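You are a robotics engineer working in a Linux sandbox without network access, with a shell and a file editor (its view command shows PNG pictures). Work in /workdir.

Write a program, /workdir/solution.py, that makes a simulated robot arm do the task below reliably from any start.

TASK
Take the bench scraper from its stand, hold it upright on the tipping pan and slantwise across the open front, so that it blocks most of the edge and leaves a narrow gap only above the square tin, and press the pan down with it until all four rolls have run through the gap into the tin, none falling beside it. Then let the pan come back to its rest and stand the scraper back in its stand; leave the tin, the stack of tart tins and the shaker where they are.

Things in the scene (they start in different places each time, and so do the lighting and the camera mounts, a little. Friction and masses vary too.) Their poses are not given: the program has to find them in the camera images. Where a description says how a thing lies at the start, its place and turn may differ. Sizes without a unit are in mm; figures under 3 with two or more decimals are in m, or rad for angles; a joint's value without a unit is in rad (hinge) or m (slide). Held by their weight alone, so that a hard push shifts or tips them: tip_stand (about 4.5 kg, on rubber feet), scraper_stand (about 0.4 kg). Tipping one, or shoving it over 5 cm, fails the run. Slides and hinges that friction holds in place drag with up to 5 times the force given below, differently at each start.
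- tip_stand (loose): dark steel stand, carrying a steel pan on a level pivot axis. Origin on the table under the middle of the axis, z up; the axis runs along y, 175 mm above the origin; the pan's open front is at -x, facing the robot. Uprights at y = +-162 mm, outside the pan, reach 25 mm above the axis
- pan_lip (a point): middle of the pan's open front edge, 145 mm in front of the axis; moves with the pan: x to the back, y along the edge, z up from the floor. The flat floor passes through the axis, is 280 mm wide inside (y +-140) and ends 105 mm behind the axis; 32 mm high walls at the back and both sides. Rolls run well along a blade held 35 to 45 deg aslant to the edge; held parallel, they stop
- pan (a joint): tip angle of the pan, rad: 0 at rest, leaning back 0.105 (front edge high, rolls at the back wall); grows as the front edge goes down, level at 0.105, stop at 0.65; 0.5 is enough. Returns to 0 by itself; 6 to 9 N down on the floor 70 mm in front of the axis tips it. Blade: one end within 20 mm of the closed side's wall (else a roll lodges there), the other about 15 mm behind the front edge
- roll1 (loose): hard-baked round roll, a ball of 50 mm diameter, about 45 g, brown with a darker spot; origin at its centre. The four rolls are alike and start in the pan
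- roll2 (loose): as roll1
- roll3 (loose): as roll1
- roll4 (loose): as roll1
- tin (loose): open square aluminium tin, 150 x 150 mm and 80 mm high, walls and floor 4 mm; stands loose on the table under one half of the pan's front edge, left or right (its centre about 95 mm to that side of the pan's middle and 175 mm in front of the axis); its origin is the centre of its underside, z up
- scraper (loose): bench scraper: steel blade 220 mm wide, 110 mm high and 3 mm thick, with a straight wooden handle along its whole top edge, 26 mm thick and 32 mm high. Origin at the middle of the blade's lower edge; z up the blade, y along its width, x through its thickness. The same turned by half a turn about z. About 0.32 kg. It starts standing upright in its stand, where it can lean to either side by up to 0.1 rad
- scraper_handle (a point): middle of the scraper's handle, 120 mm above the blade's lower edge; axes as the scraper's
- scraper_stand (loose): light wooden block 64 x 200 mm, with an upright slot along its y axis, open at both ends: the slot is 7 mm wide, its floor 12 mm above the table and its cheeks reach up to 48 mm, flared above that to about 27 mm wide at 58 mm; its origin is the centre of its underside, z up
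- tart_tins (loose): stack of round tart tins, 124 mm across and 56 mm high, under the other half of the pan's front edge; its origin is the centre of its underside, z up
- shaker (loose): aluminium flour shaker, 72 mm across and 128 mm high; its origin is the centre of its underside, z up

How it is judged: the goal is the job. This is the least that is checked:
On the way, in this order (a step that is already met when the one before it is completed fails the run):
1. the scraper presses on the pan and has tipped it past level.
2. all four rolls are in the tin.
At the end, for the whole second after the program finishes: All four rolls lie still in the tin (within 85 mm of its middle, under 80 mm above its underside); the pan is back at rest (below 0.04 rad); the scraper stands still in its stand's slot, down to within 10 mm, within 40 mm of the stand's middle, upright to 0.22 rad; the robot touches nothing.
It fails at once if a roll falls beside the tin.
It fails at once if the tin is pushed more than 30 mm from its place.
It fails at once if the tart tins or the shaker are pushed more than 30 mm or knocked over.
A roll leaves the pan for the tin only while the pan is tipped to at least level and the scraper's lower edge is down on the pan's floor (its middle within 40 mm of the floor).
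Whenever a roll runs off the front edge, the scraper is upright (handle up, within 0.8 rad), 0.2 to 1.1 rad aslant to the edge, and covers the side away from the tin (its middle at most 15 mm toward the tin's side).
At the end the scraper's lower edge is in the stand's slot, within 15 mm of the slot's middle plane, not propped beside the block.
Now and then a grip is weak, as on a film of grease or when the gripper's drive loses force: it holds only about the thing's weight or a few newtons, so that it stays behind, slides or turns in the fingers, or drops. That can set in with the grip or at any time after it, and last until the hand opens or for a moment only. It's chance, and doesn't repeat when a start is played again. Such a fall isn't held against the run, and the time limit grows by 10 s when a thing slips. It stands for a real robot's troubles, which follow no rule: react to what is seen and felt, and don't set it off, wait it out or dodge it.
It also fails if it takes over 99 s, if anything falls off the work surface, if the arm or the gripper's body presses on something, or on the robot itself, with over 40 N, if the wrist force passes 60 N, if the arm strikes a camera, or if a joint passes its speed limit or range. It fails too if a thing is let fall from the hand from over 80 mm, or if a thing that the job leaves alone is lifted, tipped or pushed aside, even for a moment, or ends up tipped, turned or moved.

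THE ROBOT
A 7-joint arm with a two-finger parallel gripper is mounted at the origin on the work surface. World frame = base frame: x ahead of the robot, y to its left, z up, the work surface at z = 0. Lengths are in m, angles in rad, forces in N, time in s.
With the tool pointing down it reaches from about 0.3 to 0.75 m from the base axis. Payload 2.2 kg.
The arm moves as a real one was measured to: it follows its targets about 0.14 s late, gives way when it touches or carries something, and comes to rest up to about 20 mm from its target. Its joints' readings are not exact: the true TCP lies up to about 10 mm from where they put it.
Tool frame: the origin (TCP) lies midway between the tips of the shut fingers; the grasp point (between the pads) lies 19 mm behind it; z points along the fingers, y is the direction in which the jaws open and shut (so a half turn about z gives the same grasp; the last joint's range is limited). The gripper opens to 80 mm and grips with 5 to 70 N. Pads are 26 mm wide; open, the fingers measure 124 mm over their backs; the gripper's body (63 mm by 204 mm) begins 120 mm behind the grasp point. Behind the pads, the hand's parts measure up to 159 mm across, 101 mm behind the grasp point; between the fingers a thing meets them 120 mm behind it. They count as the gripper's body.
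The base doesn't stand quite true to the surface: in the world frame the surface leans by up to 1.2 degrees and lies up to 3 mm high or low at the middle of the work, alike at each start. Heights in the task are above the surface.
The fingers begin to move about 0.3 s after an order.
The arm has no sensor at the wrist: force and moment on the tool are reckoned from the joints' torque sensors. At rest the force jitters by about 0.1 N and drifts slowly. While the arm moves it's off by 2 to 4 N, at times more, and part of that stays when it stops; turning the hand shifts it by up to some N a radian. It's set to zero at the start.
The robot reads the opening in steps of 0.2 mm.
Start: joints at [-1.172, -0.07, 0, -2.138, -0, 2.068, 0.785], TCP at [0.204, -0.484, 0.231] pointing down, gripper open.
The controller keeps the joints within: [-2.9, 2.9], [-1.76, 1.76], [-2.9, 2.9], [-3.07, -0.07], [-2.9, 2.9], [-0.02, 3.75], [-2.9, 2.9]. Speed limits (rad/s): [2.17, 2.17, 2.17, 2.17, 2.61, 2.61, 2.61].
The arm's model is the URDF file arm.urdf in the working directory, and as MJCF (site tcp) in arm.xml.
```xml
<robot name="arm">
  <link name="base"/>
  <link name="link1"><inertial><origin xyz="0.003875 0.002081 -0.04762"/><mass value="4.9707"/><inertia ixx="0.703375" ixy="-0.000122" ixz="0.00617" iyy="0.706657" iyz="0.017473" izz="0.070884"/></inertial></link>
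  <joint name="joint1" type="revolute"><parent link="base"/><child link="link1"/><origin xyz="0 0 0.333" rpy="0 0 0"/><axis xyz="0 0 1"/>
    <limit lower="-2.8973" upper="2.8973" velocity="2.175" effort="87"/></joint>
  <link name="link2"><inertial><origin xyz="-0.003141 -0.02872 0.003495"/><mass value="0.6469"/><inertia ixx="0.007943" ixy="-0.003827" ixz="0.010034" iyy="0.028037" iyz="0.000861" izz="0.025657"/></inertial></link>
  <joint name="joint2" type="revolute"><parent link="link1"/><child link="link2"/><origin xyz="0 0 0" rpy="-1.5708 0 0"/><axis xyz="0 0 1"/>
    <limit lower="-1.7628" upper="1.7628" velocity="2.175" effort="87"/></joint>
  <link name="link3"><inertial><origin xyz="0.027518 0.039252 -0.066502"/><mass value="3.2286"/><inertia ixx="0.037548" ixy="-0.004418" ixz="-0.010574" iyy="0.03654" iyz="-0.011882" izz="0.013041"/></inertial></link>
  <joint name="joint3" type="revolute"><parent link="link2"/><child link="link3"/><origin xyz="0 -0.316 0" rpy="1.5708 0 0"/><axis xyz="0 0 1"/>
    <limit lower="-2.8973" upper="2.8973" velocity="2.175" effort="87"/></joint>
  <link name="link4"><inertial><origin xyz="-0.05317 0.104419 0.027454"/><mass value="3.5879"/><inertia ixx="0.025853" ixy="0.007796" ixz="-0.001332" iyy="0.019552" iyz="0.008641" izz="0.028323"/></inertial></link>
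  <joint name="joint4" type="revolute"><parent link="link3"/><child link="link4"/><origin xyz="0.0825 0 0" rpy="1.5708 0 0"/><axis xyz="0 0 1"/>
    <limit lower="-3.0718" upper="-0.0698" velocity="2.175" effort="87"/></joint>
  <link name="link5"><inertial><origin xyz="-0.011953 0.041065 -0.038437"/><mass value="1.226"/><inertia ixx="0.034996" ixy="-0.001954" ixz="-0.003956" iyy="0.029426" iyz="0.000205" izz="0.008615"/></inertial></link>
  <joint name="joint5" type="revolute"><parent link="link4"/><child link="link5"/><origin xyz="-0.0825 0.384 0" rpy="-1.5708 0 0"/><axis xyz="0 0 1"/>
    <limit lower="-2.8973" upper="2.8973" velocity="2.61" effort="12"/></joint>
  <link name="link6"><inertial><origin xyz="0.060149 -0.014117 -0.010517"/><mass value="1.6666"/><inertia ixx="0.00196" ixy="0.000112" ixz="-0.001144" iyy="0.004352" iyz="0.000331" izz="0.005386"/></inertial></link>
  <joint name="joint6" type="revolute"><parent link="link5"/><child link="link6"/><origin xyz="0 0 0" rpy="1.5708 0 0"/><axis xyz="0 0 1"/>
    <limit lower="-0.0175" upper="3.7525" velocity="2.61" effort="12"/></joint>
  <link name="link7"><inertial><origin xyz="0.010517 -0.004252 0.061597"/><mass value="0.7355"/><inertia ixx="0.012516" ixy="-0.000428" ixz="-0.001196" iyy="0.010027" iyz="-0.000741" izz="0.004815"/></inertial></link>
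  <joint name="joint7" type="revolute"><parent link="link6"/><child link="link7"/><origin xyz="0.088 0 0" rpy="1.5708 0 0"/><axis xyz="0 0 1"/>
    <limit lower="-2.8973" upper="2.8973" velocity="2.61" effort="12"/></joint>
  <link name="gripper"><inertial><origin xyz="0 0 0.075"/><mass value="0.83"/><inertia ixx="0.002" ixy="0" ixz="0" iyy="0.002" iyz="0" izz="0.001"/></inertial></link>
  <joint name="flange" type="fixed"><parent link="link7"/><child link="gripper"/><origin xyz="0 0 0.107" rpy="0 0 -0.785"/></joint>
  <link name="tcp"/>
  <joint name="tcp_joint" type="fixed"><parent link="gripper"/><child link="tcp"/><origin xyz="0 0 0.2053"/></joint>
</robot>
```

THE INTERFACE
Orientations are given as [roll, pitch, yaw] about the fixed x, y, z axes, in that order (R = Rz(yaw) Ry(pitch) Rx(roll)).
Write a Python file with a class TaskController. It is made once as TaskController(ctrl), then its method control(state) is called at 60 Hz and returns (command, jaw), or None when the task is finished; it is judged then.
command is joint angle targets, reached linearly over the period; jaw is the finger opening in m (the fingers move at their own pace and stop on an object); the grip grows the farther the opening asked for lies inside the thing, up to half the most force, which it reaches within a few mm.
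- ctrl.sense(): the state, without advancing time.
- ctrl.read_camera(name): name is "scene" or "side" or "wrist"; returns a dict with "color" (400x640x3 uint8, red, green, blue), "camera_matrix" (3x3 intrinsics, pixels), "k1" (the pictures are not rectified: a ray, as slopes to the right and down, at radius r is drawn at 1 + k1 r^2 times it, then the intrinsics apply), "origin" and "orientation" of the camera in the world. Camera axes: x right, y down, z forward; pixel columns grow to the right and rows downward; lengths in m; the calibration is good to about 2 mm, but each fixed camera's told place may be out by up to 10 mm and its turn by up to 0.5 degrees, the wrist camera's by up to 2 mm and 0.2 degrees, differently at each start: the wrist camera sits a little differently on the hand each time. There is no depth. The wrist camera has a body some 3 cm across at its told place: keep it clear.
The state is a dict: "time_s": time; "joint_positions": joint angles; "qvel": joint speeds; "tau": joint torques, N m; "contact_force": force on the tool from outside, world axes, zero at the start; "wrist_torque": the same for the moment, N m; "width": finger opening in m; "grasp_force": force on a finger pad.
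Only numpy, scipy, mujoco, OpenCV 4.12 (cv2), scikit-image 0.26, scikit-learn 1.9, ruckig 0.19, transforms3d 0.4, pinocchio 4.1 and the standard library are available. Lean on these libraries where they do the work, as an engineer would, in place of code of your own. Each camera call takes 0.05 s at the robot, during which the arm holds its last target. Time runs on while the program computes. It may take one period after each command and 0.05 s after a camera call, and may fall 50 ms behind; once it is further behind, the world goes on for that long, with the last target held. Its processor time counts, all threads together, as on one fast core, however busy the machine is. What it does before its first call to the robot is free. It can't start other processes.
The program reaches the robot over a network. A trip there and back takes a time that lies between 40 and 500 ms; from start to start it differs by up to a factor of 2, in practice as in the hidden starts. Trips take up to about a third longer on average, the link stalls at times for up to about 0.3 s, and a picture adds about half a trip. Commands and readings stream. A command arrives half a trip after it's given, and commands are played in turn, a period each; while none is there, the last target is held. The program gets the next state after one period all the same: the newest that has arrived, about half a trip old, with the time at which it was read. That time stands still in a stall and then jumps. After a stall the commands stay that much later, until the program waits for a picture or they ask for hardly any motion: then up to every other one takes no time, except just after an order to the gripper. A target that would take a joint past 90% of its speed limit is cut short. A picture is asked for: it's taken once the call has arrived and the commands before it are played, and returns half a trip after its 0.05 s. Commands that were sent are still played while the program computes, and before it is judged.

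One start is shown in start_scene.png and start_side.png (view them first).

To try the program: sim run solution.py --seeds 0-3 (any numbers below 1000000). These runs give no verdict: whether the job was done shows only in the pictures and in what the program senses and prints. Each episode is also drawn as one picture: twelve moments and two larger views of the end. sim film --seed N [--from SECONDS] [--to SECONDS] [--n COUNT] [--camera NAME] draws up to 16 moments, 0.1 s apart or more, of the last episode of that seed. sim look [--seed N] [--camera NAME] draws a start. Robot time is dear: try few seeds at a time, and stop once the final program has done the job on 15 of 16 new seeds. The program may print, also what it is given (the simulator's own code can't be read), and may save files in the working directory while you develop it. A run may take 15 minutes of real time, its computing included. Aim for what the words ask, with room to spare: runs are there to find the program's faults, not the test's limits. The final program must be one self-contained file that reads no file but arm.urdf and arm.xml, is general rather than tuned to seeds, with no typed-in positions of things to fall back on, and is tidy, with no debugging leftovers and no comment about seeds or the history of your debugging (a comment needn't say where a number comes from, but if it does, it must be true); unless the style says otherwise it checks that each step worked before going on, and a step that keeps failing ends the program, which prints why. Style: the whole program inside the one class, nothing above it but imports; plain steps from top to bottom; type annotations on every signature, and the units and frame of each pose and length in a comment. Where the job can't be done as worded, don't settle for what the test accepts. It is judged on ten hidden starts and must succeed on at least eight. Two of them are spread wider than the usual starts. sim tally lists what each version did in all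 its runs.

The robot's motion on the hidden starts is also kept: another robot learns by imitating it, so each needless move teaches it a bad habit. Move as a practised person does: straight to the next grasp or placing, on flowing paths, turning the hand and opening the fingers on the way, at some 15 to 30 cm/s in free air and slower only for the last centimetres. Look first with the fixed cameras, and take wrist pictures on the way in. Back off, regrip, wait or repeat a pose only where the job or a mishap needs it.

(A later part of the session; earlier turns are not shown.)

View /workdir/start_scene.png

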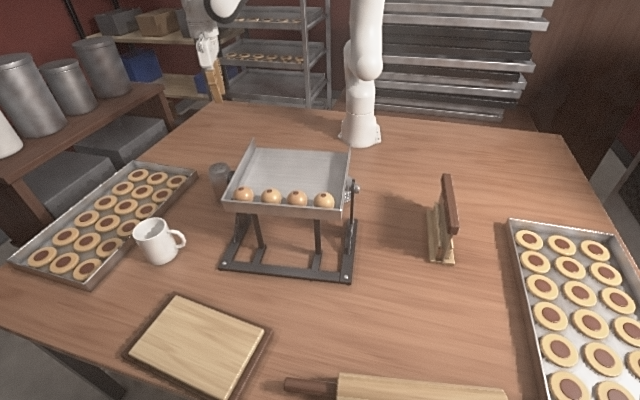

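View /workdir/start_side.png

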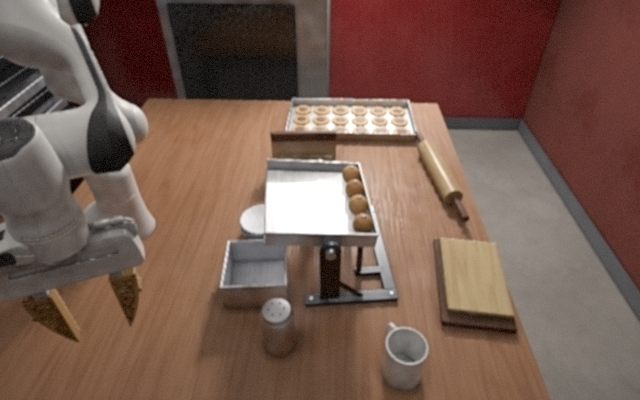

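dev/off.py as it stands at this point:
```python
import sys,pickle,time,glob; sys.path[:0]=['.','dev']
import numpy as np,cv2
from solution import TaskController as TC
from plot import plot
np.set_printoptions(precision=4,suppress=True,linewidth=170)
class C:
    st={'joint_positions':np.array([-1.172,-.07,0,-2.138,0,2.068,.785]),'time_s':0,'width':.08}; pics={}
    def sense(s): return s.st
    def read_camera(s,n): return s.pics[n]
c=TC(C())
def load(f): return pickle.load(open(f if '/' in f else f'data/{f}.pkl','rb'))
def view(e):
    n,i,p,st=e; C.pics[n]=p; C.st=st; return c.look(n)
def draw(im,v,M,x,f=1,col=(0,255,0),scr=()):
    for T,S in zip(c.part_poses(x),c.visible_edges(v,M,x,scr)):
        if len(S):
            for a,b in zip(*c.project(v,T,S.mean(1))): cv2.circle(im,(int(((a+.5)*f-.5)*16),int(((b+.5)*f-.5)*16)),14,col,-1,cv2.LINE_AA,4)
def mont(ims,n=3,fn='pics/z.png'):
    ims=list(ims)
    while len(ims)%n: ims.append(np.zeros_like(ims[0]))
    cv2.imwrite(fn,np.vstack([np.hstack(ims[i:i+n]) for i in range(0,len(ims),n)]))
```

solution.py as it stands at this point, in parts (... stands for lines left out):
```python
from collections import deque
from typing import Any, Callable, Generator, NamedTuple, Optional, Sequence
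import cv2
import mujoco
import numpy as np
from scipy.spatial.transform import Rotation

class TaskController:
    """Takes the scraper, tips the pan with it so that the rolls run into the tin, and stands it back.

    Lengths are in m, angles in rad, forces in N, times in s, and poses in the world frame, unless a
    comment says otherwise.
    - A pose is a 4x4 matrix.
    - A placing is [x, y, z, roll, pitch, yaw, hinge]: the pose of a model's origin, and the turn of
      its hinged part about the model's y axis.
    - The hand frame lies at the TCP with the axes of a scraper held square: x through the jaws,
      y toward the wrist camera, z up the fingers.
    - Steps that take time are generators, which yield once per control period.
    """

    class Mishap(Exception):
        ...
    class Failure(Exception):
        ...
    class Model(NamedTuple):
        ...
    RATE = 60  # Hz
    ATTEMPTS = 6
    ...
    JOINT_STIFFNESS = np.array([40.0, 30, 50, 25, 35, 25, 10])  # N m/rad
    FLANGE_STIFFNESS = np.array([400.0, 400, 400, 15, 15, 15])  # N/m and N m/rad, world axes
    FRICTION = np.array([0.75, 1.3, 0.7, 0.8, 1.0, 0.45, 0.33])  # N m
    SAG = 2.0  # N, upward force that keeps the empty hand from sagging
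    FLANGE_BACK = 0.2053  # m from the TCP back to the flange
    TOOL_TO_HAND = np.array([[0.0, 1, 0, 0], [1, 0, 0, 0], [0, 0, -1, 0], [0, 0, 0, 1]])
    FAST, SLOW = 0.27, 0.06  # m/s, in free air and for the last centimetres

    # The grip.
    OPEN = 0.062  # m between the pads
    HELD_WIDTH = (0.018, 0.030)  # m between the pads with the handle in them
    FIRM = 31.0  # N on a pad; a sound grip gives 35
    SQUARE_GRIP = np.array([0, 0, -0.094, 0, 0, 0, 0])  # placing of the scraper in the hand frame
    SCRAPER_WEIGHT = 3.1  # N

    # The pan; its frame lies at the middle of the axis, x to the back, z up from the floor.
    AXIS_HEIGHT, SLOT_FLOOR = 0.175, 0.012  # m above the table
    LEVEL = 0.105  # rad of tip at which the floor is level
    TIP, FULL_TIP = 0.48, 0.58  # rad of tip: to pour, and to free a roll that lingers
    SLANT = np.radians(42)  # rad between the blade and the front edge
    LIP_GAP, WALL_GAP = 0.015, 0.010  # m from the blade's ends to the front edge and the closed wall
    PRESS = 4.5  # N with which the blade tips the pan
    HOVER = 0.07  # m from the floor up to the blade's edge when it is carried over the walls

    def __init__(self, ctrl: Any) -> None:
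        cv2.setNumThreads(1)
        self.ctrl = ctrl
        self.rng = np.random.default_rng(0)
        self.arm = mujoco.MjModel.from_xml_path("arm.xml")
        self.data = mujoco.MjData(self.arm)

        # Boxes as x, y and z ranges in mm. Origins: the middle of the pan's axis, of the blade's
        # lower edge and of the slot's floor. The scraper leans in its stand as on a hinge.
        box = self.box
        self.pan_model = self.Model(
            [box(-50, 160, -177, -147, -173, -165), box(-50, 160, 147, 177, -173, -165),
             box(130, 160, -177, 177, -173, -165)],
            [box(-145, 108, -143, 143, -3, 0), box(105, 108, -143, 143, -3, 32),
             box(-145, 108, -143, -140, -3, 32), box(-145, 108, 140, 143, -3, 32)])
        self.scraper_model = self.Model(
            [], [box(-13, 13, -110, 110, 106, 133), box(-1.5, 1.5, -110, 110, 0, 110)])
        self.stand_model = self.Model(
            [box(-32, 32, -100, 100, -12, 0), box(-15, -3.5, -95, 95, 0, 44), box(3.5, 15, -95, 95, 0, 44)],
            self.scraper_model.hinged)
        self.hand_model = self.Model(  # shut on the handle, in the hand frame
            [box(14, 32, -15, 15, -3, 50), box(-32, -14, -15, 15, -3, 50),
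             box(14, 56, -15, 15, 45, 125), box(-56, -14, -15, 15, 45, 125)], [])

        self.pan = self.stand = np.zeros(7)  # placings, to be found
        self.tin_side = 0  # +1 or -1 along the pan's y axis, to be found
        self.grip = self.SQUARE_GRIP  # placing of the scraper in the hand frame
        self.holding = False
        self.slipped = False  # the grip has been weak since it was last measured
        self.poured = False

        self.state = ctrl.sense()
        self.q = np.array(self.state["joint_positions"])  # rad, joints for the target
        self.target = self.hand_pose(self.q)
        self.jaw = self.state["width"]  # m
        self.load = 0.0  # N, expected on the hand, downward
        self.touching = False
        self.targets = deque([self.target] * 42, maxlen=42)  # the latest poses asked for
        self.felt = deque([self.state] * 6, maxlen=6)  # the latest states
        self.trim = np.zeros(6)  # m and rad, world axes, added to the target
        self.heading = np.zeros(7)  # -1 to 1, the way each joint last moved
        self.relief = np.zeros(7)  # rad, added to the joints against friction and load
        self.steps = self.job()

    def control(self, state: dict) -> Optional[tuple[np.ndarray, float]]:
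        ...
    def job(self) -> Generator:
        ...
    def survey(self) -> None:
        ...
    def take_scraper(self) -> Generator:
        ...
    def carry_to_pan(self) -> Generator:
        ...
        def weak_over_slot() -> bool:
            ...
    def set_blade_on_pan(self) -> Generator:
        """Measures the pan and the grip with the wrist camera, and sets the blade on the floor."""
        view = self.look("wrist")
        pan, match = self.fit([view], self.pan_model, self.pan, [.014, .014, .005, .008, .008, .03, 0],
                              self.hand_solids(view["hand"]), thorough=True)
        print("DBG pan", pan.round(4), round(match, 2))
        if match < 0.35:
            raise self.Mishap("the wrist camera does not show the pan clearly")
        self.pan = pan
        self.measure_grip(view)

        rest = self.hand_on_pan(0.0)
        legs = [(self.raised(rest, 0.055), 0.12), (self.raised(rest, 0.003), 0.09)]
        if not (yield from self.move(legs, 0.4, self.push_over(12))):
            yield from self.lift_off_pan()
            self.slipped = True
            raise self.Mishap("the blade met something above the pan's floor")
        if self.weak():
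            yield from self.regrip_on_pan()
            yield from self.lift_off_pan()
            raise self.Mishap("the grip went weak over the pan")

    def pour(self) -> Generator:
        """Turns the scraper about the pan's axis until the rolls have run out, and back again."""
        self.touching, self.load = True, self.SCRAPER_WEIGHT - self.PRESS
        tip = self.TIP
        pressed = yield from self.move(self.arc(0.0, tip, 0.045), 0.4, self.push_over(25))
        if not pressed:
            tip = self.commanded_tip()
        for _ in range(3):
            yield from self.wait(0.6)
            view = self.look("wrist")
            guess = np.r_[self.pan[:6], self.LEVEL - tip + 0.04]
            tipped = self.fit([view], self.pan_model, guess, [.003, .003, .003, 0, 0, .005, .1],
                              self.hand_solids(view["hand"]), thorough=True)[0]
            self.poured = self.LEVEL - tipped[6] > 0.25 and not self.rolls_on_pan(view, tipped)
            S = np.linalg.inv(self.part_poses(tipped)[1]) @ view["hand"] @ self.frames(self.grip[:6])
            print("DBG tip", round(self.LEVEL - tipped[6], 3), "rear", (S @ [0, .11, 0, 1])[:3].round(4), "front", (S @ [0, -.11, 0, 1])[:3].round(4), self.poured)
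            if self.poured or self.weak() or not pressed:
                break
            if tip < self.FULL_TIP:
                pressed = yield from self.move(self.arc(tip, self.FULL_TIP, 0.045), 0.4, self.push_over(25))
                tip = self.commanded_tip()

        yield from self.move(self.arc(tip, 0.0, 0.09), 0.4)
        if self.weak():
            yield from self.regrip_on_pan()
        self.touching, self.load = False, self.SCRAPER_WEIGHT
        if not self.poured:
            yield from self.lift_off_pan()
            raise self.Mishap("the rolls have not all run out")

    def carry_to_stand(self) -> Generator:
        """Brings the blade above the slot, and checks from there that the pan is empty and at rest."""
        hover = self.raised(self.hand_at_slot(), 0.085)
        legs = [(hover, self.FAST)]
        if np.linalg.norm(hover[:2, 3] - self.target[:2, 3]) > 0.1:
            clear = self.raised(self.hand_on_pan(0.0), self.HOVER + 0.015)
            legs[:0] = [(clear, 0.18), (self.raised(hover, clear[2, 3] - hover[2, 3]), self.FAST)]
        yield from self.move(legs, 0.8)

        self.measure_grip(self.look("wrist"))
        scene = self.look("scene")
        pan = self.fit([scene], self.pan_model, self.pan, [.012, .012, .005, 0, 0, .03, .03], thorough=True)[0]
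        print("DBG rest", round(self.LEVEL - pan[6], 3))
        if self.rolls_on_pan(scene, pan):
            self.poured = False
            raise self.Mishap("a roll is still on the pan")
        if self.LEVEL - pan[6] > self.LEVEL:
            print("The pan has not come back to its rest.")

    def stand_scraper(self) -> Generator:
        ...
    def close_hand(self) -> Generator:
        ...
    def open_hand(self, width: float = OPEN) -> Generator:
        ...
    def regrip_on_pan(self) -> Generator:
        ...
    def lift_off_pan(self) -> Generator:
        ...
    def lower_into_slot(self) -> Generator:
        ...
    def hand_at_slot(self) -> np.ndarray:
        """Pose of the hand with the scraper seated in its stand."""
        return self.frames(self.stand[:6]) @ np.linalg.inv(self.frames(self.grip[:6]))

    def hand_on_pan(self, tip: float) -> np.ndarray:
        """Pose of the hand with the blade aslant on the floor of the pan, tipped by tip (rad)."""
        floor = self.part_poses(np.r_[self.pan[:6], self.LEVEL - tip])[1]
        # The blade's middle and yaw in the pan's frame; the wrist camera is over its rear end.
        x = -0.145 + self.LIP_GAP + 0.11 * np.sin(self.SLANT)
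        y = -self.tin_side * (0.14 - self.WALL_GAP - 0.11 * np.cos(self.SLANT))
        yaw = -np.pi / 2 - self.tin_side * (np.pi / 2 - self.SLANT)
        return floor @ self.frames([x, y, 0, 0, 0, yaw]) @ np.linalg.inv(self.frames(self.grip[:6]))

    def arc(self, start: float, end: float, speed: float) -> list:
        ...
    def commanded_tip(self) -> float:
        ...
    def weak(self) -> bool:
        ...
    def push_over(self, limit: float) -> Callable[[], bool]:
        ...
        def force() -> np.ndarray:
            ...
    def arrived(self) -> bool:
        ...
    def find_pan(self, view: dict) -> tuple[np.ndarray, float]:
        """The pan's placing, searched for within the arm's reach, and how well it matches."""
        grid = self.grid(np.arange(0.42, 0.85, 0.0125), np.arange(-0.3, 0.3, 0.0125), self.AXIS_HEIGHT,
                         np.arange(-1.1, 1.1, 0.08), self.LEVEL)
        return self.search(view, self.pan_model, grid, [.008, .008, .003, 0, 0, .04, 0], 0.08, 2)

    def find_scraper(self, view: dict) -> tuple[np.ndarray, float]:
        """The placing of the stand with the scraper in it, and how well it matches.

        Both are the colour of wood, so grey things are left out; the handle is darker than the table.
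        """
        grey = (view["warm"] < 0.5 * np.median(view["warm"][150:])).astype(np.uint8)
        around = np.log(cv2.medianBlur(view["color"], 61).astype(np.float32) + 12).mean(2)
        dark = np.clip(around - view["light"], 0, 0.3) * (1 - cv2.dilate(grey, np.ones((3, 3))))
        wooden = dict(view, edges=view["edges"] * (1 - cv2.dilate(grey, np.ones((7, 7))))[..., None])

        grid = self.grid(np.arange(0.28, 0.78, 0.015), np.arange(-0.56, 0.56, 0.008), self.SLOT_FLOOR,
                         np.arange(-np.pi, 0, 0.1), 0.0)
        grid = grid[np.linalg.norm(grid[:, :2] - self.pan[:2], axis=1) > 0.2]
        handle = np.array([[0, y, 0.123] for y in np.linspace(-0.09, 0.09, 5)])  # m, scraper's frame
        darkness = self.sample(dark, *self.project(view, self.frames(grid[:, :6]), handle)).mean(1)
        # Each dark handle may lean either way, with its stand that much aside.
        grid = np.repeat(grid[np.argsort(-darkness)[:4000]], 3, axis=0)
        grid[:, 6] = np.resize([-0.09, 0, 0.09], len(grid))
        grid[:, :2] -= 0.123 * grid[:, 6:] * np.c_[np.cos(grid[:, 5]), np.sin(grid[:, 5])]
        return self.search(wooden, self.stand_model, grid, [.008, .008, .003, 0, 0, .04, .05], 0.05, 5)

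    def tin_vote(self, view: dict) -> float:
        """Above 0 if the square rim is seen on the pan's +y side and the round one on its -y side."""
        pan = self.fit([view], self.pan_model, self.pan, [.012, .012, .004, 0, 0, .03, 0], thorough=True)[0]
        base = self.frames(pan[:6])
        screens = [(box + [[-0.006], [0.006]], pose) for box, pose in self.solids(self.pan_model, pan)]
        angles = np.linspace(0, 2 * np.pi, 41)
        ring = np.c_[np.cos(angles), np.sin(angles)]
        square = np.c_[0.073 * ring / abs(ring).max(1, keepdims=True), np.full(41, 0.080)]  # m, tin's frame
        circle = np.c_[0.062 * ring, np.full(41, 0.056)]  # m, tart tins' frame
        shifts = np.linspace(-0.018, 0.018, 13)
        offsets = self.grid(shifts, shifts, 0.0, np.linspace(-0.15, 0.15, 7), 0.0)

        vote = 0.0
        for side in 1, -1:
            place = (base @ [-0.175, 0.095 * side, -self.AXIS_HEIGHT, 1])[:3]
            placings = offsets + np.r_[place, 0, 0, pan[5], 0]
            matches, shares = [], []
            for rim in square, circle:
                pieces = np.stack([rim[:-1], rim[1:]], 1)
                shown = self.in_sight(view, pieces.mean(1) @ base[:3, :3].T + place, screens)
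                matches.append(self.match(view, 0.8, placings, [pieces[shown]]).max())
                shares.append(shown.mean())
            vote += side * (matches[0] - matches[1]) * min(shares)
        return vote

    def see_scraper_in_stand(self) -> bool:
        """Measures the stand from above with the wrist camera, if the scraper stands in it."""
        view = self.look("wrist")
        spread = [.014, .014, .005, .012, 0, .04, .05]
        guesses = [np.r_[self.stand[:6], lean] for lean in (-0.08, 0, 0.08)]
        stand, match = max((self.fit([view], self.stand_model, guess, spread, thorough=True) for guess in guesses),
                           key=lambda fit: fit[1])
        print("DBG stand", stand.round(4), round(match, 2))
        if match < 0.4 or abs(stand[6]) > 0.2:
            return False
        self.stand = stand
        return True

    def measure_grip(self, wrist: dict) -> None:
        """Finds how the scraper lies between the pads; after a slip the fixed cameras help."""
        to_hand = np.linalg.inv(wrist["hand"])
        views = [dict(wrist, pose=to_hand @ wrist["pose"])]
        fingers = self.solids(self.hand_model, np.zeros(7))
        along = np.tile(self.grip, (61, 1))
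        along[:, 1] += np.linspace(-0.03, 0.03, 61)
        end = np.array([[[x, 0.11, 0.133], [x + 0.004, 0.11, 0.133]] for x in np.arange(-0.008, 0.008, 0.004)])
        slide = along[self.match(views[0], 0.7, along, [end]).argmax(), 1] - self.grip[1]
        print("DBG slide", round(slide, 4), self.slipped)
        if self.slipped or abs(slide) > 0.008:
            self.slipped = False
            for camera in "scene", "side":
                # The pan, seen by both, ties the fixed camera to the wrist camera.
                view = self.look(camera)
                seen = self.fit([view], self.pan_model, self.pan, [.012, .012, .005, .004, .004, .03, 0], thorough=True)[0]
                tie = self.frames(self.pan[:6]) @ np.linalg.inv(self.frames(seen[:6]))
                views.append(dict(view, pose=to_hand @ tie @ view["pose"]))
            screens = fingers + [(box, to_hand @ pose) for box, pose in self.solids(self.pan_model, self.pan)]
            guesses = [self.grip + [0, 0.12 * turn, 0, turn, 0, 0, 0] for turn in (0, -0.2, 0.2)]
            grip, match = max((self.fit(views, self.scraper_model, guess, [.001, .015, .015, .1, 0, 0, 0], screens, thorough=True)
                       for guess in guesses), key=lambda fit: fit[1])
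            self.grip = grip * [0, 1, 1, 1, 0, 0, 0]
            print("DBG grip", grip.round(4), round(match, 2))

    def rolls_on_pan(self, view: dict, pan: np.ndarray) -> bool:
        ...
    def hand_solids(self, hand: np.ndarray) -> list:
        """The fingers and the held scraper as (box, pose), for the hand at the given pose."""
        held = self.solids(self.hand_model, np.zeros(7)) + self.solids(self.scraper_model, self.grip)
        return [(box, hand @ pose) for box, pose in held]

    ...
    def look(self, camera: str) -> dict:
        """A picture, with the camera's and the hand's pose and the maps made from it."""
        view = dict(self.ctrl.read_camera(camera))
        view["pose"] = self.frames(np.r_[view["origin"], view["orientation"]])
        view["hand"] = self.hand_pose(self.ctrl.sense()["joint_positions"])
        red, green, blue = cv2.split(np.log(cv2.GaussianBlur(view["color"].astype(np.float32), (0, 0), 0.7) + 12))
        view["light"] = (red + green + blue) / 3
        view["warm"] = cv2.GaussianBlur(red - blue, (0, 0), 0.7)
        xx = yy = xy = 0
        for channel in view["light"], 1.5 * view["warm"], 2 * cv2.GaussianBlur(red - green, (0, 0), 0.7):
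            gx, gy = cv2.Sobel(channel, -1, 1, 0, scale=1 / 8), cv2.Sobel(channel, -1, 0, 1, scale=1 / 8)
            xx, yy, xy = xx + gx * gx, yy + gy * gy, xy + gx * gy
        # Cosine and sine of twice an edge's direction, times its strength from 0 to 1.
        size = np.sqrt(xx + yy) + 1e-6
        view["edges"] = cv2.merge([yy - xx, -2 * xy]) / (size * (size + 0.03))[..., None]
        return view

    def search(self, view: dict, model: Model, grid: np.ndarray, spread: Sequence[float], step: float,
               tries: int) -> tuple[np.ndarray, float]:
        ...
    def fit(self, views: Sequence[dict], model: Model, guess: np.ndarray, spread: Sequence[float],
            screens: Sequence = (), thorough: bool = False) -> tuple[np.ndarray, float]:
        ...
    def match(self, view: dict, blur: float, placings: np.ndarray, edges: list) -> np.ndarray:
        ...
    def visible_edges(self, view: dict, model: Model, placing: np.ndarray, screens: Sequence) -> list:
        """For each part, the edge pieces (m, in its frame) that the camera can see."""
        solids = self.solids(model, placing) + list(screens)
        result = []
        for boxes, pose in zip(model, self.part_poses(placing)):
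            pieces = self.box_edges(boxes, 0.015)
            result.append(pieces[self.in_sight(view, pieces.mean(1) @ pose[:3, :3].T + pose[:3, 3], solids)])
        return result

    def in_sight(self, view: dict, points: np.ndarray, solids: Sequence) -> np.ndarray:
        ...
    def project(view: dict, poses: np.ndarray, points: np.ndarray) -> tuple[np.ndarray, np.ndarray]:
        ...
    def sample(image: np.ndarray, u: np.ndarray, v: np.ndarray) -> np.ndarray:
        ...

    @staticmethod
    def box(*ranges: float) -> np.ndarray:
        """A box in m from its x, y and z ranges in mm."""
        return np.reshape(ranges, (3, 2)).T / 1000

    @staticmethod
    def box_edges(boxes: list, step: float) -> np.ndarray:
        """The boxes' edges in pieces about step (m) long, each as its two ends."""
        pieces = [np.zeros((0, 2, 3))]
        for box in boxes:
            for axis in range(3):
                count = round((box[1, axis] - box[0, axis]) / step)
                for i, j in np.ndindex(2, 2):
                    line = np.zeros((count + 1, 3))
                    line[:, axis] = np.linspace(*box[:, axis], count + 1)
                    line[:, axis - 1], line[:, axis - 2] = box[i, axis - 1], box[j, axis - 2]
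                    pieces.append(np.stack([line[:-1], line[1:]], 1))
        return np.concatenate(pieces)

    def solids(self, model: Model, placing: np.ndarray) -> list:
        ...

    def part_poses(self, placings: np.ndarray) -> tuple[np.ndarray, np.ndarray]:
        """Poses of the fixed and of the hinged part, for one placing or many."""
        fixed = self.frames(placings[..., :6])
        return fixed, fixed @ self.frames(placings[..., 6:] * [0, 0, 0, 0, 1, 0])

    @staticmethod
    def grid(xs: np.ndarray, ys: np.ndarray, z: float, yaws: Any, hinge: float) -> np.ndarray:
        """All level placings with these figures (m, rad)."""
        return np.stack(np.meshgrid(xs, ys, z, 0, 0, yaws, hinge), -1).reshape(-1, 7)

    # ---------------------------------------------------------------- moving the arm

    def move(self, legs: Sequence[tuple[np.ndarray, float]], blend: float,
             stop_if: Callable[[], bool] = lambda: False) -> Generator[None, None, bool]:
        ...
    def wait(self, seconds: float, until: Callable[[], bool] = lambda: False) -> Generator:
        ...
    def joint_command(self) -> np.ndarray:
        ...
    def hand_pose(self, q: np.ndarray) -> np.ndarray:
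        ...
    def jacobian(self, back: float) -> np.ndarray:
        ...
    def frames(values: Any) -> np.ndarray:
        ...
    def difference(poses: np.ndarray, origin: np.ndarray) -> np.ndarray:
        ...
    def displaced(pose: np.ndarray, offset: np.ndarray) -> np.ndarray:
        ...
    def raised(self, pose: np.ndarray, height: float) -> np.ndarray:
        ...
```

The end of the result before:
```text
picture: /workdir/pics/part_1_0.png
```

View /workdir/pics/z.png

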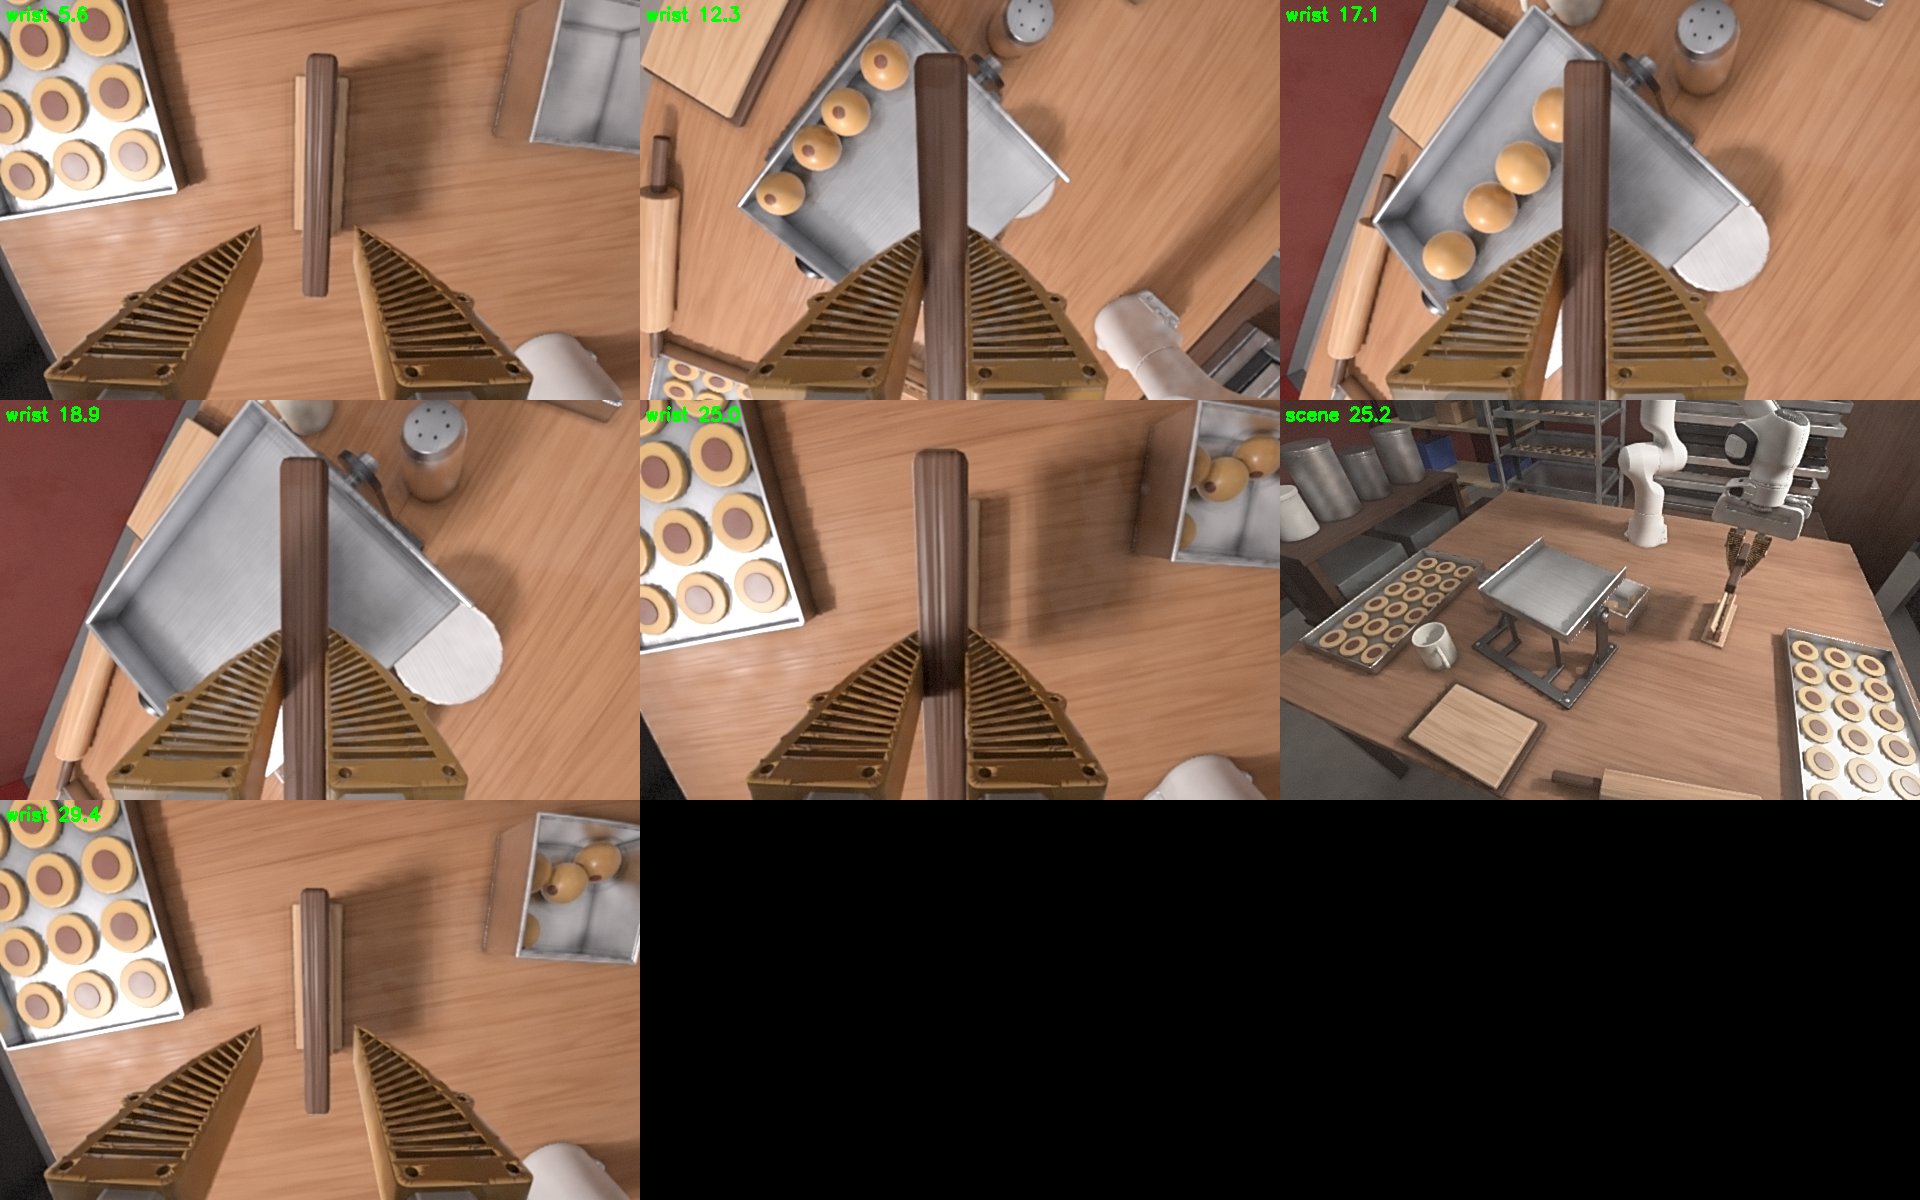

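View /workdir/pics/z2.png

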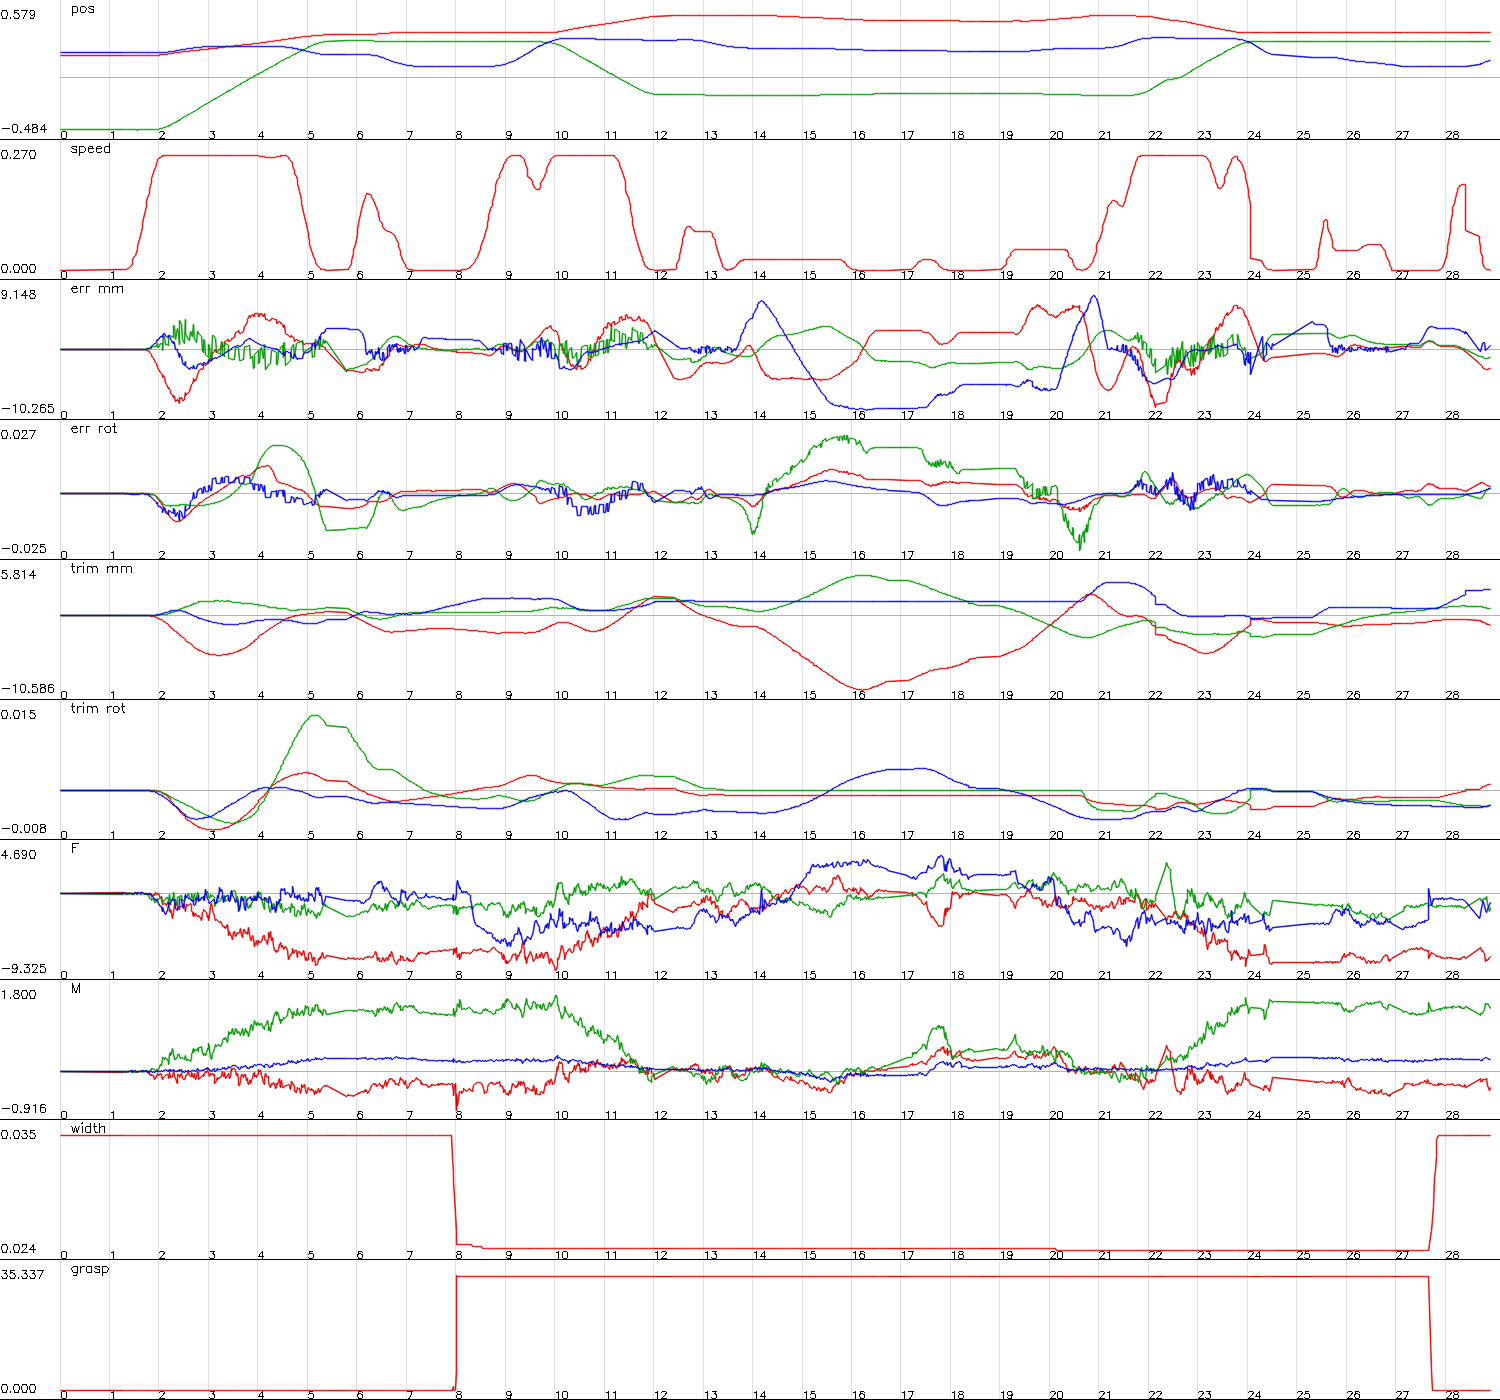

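```bash
cd /workdir; cat > dev/t6.py <<'E'
from off import *
def be(boxes, step):
    pieces = [np.zeros((0, 2, 3))]
    for box in boxes:
        for axis in range(3):
            L=box[1, axis] - box[0, axis]; count = round(L / step)
            if L>0.02 and step<.02: count=max(count,10)
            for i, j in np.ndindex(2, 2):
                line = np.zeros((count + 1, 3))
                line[:, axis] = np.linspace(*box[:, axis], count + 1)
                line[:, axis - 1], line[:, axis - 2] = box[i, axis - 1], box[j, axis - 2]
                pieces.append(np.stack([line[:-1], line[1:]], 1))
    return np.concatenate(pieces)
c.box_edges=be
sets=[('r_17158806',[2,8,10],[.552,.3165,.005,0,0,-1.507,0]),('r_17776451',[2,-1],[.552,.3165,.005,0,0,-1.507,0]),('r_17774445',[2,-1],[.632,.287,.005,0,0,-1.53,0]),('r_17783232',[2,-1],[.42,.332,.01,0,0,-1.78,0]),('r_17772444',[2,-1],[.501,-.293,.008,0,0,-1.513,0])]
H=c.Model([],[c.box(-13,13,-110,110,106,133)]); ims=[]
for f,ks,g in sets:
    P=load(f)['pics']
    for k in ks:
        v=view(P[k]); r=max((c.fit([v],c.stand_model,np.r_[g[:6],a],[.01,.01,.006,.012,0,.04,.05],thorough=True) for a in(-.08,0,.08,-.08,0,.08)),key=lambda f:f[1])
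        h=c.fit([v],H,r[0],[.003,.003,.004,0,0,.005,0],thorough=True)
        print(f,k,r[0],round(r[1],2),'handle only',h[0][:3],round(h[1],2),'camz',v['origin'][2].round(3))
        im=cv2.resize(v['color'][:,:,::-1],None,fx=4,fy=4,interpolation=cv2.INTER_CUBIC); draw(im,v,c.stand_model,r[0],4); ims.append(im[160:1320,1110:1460])
mont(ims[:1]+ims[3:8],6)
E
python dev/t6.py
```

View /workdir/pics/z.png

```text
r_17158806 2 [ 0.5528  0.3167  0.0106  0.0186  0.     -1.5069  0.009 ] 0.61 handle only [0.5511 0.3172 0.0096] 0.56 camz 0.399
r_17158806 8 [ 0.5707  0.316  -0.0157  0.0029  0.     -1.4947 -0.0199] 0.36 handle only [ 0.5702  0.3157 -0.0158] 0.25 camz 0.366
r_17158806 10 [ 0.5527  0.3189  0.0062 -0.0023  0.     -1.5055  0.0404] 0.66 handle only [0.5527 0.3188 0.0064] 0.59 camz 0.385
r_17776451 2 [ 0.5521  0.3166  0.0091  0.0285  0.     -1.5004  0.0093] 0.65 handle only [0.5514 0.317  0.0101] 0.59 camz 0.394
r_17776451 -1 [ 0.546   0.3179  0.0056 -0.003   0.     -1.5169  0.0041] 0.61 handle only [0.5461 0.3181 0.0068] 0.61 camz 0.4
r_17774445 2 [ 0.6319  0.2874  0.0047 -0.0158  0.     -1.5306  0.0119] 0.66 handle only [0.6314 0.2874 0.0052] 0.6 camz 0.385
r_17774445 -1 [ 0.6329  0.2855  0.0079  0.0216  0.     -1.5316  0.0932] 0.59 handle only [0.6327 0.2854 0.0084] 0.6 camz 0.4
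r_17783232 2 [ 0.4197  0.3322  0.0104  0.0305  0.     -1.7787  0.0131] 0.66 handle only [0.4195 0.3323 0.0103] 0.61 camz 0.393
r_17783232 -1 [ 0.4197  0.3319  0.0112  0.0255  0.     -1.7745  0.0117] 0.65 handle only [0.4191 0.3321 0.0114] 0.59 camz 0.409
r_17772444 2 [ 0.5011 -0.2932  0.008   0.0131  0.     -1.5135  0.0165] 0.63 handle only [ 0.5012 -0.2932  0.0083] 0.54 camz 0.399
r_17772444 -1 [ 0.4942 -0.2939  0.003  -0.0058  0.     -1.5172  0.1098] 0.56 handle only [ 0.4939 -0.2941  0.0022] 0.58 camz 0.404
```

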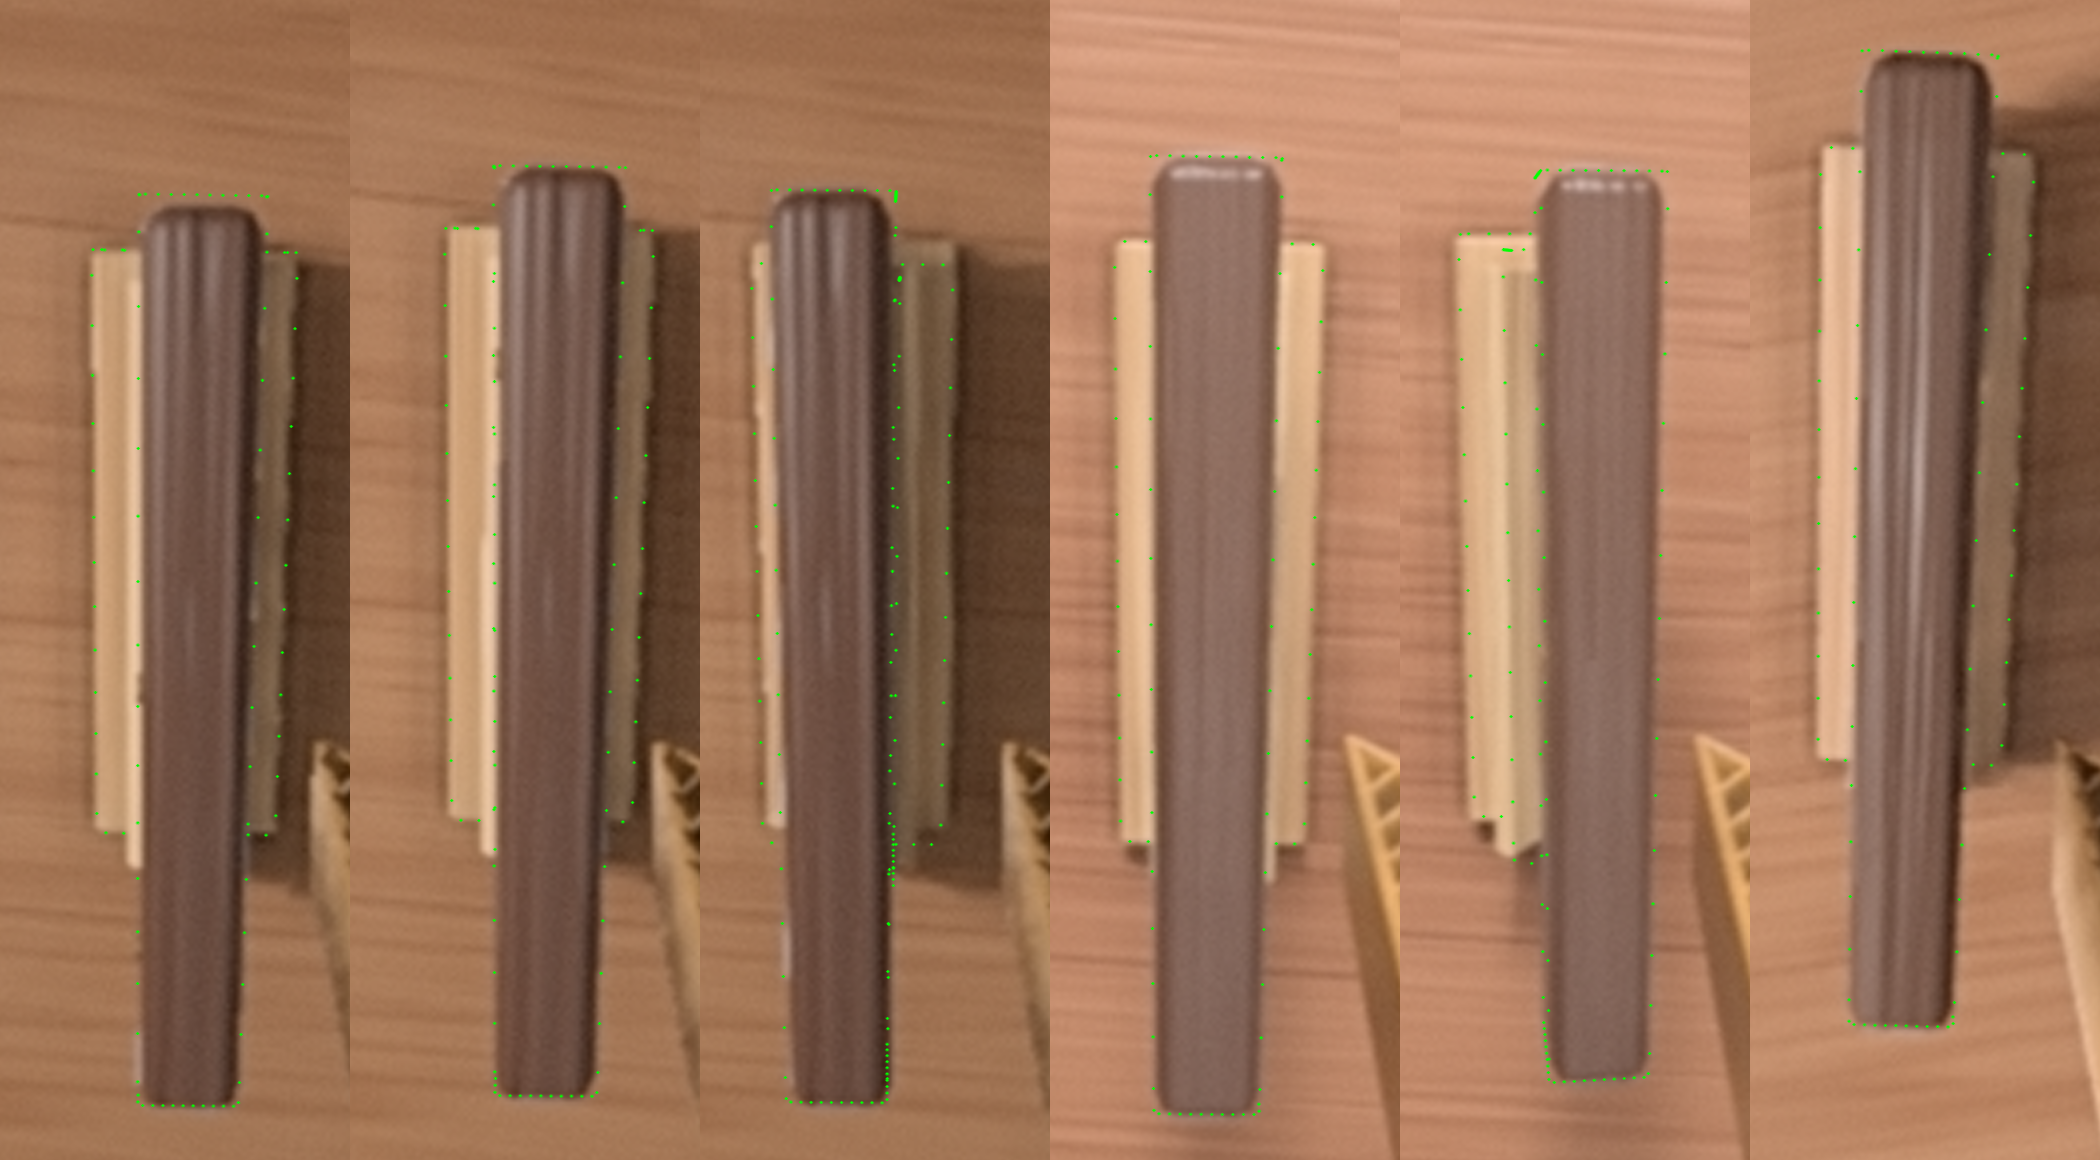

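```bash
cd /workdir; python - <<'E'
import re
s=open('solution.py').read()
def R(a,b,n=1):
    global s
    assert s.count(a)>=1,a
    s=s.replace(a,b)
R("""    - A placing is [x, y, z, roll, pitch, yaw, hinge]: the pose of a model's origin, and the turn of
      its hinged part about the model's y axis.""","""    - A placing is [x, y, z, roll, pitch, yaw, turn, slide]: the pose of a model's origin, and how far
      its hinged part is turned about, and slid along, the model's y axis.""")
R("np.array([0, 0, -0.094, 0, 0, 0, 0])","np.array([0, 0, -0.094, 0, 0, 0, 0, 0])")
R("self.stand = np.zeros(7)","self.stand = np.zeros(8)")
R("self.hand_model, np.zeros(7)","self.hand_model, np.zeros(8)")
R("[.014, .014, .005, .008, .008, .03, 0]","[.014, .014, .005, .008, .008, .03, 0, 0]")
R("np.r_[self.pan[:6], self.LEVEL - tip + 0.04]","np.r_[self.pan[:6], self.LEVEL - tip + 0.04, 0]")
R("[.003, .003, .003, 0, 0, .005, .1]","[.003, .003, .003, 0, 0, .005, .1, 0]")
R("[.012, .012, .005, 0, 0, .03, .03]","[.012, .012, .005, 0, 0, .03, .03, 0]")
R("np.r_[self.pan[:6], self.LEVEL - tip])","np.r_[self.pan[:6], self.LEVEL - tip, 0])")
R("[.008, .008, .003, 0, 0, .04, 0]","[.008, .008, .003, 0, 0, .04, 0, 0]")
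R("[.008, .008, .003, 0, 0, .04, .05]","[.008, .008, .003, 0, 0, .04, .05, 0]")
R("grid[:, 6:] * np.c_","grid[:, [6]] * np.c_")
R("[.012, .012, .004, 0, 0, .03, 0]","[.012, .012, .004, 0, 0, .03, 0, 0]")
R("pan[5], 0]","pan[5], 0, 0]")
R("[.014, .014, .005, .012, 0, .04, .05]","[.014, .014, .005, 0, 0, .04, .05, .004]")
R("np.r_[self.stand[:6], lean]","np.r_[self.stand[:6], lean, 0]")
R("[.012, .012, .005, .004, .004, .03, 0]","[.012, .012, .005, .004, .004, .03, 0, 0]")
R("turn, 0, 0, 0]","turn, 0, 0, 0, 0]")
R("[.001, .015, .015, .1, 0, 0, 0]","[.001, .015, .015, .1, 0, 0, 0, 0]")
R("[0, 1, 1, 1, 0, 0, 0]","[0, 1, 1, 1, 0, 0, 0, 0]")
R("""        return fixed, fixed @ self.frames(placings[..., 6:] * [0, 0, 0, 0, 1, 0])""","""        hinge = np.zeros_like(placings[..., :6])
        hinge[..., 4], hinge[..., 1] = placings[..., 6], placings[..., 7]
        return fixed, fixed @ self.frames(hinge)""")
R("yaws, hinge), -1).reshape(-1, 7)","yaws, turn, 0), -1).reshape(-1, 8)")
R("yaws: Any, hinge: float","yaws: Any, turn: float")
R("        return self.frames(self.stand[:6]) @ np.linalg.inv","        upright = self.part_poses(np.r_[self.stand[:6], 0, self.stand[7]])[1]\n        return upright @ np.linalg.inv")
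R("""                count = round((box[1, axis] - box[0, axis]) / step)
""","""                length = box[1, axis] - box[0, axis]
                count = max(round(length / step), least * (length > 0.02))
""")
R("def box_edges(boxes: list, step: float)","def box_edges(boxes: list, step: float, least: int = 0)")
R("self.box_edges(boxes, 0.015)","self.box_edges(boxes, 0.015, 8)")
R('''"""The boxes' edges in pieces about step (m) long, each as its two ends."""''','''"""The boxes' edges as pieces (both ends) about step (m) long; an edge over 0.02 m has at least `least`."""''')
R("(size + 0.03)","(size + self.EDGE_CONTRAST)")
R("    def __init__(self, ctrl","    EDGE_CONTRAST = 0.03  # change of log brightness per pixel at which an edge counts half\n\n    def __init__(self, ctrl")
open('solution.py','w').write(s)
E
cat > dev/t6.py <<'E'
from off import *
sets=[('r_17158806',[2,10],[.552,.3165,.005,0,0,-1.507,0]),('r_17776451',[2,-1],[.552,.3165,.005,0,0,-1.507,0]),('r_17774445',[2,-1],[.632,.287,.005,0,0,-1.53,0]),('r_17783232',[2,-1],[.42,.332,.01,0,0,-1.78,0]),('r_17772444',[2,-1],[.501,-.293,.008,0,0,-1.513,0])]
D={f:load(f)['pics'] for f,_,_ in sets}
for ec in [.03,.1,.3]:
  for hw in [13,12]:
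    c.EDGE_CONTRAST=ec; c.scraper_model.hinged[0]=c.box(-hw,hw,-110,110,106,133); Z=[]
    for f,ks,g in sets:
      for k in ks:
        v=view(D[f][k]); rs=[]
        for rep in range(3):
            rs.append(max((c.fit([v],c.stand_model,np.r_[g[:6],a,0]+np.r_[c.rng.normal(0,[.01,.01,.004]),0,0,0,0,0],[.014,.014,.005,0,0,.04,.05,.004],thorough=True) for a in(-.08,0,.08)),key=lambda f:f[1]))
        z=[r[0][2]*1e3 for r in rs]; Z.append('%.1f±%.1f(%.2f,%.0f)'%(np.mean(z),np.ptp(z)/2,rs[0][1],rs[0][0][7]*1e3))
    print(ec,hw,*Z)
E
python dev/t6.py
```

```text
0.03 13 7.6±0.2(0.65,-3) 6.1±0.2(0.66,-1) 6.4±0.1(0.68,-4) 1.6±0.6(0.64,-7) 6.0±0.3(0.64,1) 6.4±0.2(0.62,-2) 8.0±0.1(0.69,-5) 6.1±1.5(0.70,-5) 6.2±0.1(0.64,-2) 3.2±0.5(0.61,-5)
0.03 12 6.7±0.2(0.67,-4) 6.6±0.1(0.67,-1) 6.9±0.1(0.70,-4) 2.8±1.3(0.66,-9) 6.7±1.3(0.63,-0) 6.5±0.3(0.64,-2) 8.5±0.0(0.69,-4) 8.6±0.5(0.73,-5) 6.9±0.3(0.57,-2) 3.7±0.3(0.58,-5)
0.1 13 6.3±0.0(0.48,-4) 6.0±0.2(0.48,0) 6.3±0.1(0.51,-4) 2.1±0.7(0.44,-5) 5.7±0.0(0.45,1) 5.7±0.3(0.39,-2) 7.8±0.0(0.50,-5) 5.1±2.3(0.52,-4) 6.2±0.1(0.46,-2) 3.0±0.5(0.39,-6)
0.1 12 6.4±0.8(0.51,-5) 6.6±0.1(0.52,-0) 6.6±0.1(0.52,-4) 4.4±1.9(0.46,-7) 5.9±0.3(0.43,1) 6.2±0.3(0.41,-2) 8.4±0.1(0.50,-5) 8.2±0.0(0.54,-5) 7.0±0.7(0.40,-1) 3.6±0.3(0.38,-5)
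0.3 13 6.1±0.1(0.29,-4) 5.5±0.1(0.28,-0) 6.2±0.2(0.29,-4) 3.9±1.8(0.25,-7) 5.7±0.0(0.24,1) 2.1±5.4(0.18,-2) 7.8±0.0(0.29,-5) 6.3±2.5(0.31,-5) 6.3±0.1(0.26,-2) 3.2±0.1(0.21,-6)
0.3 12 6.3±0.1(0.30,-4) 6.6±0.1(0.31,-0) 6.5±0.1(0.31,-4) 4.3±1.8(0.26,-2) 6.5±0.4(0.24,1) 6.0±0.3(0.20,-2) 8.4±0.1(0.29,-5) 8.2±0.0(0.32,-5) 7.3±0.7(0.23,-1) 3.8±0.1(0.21,-5)
```

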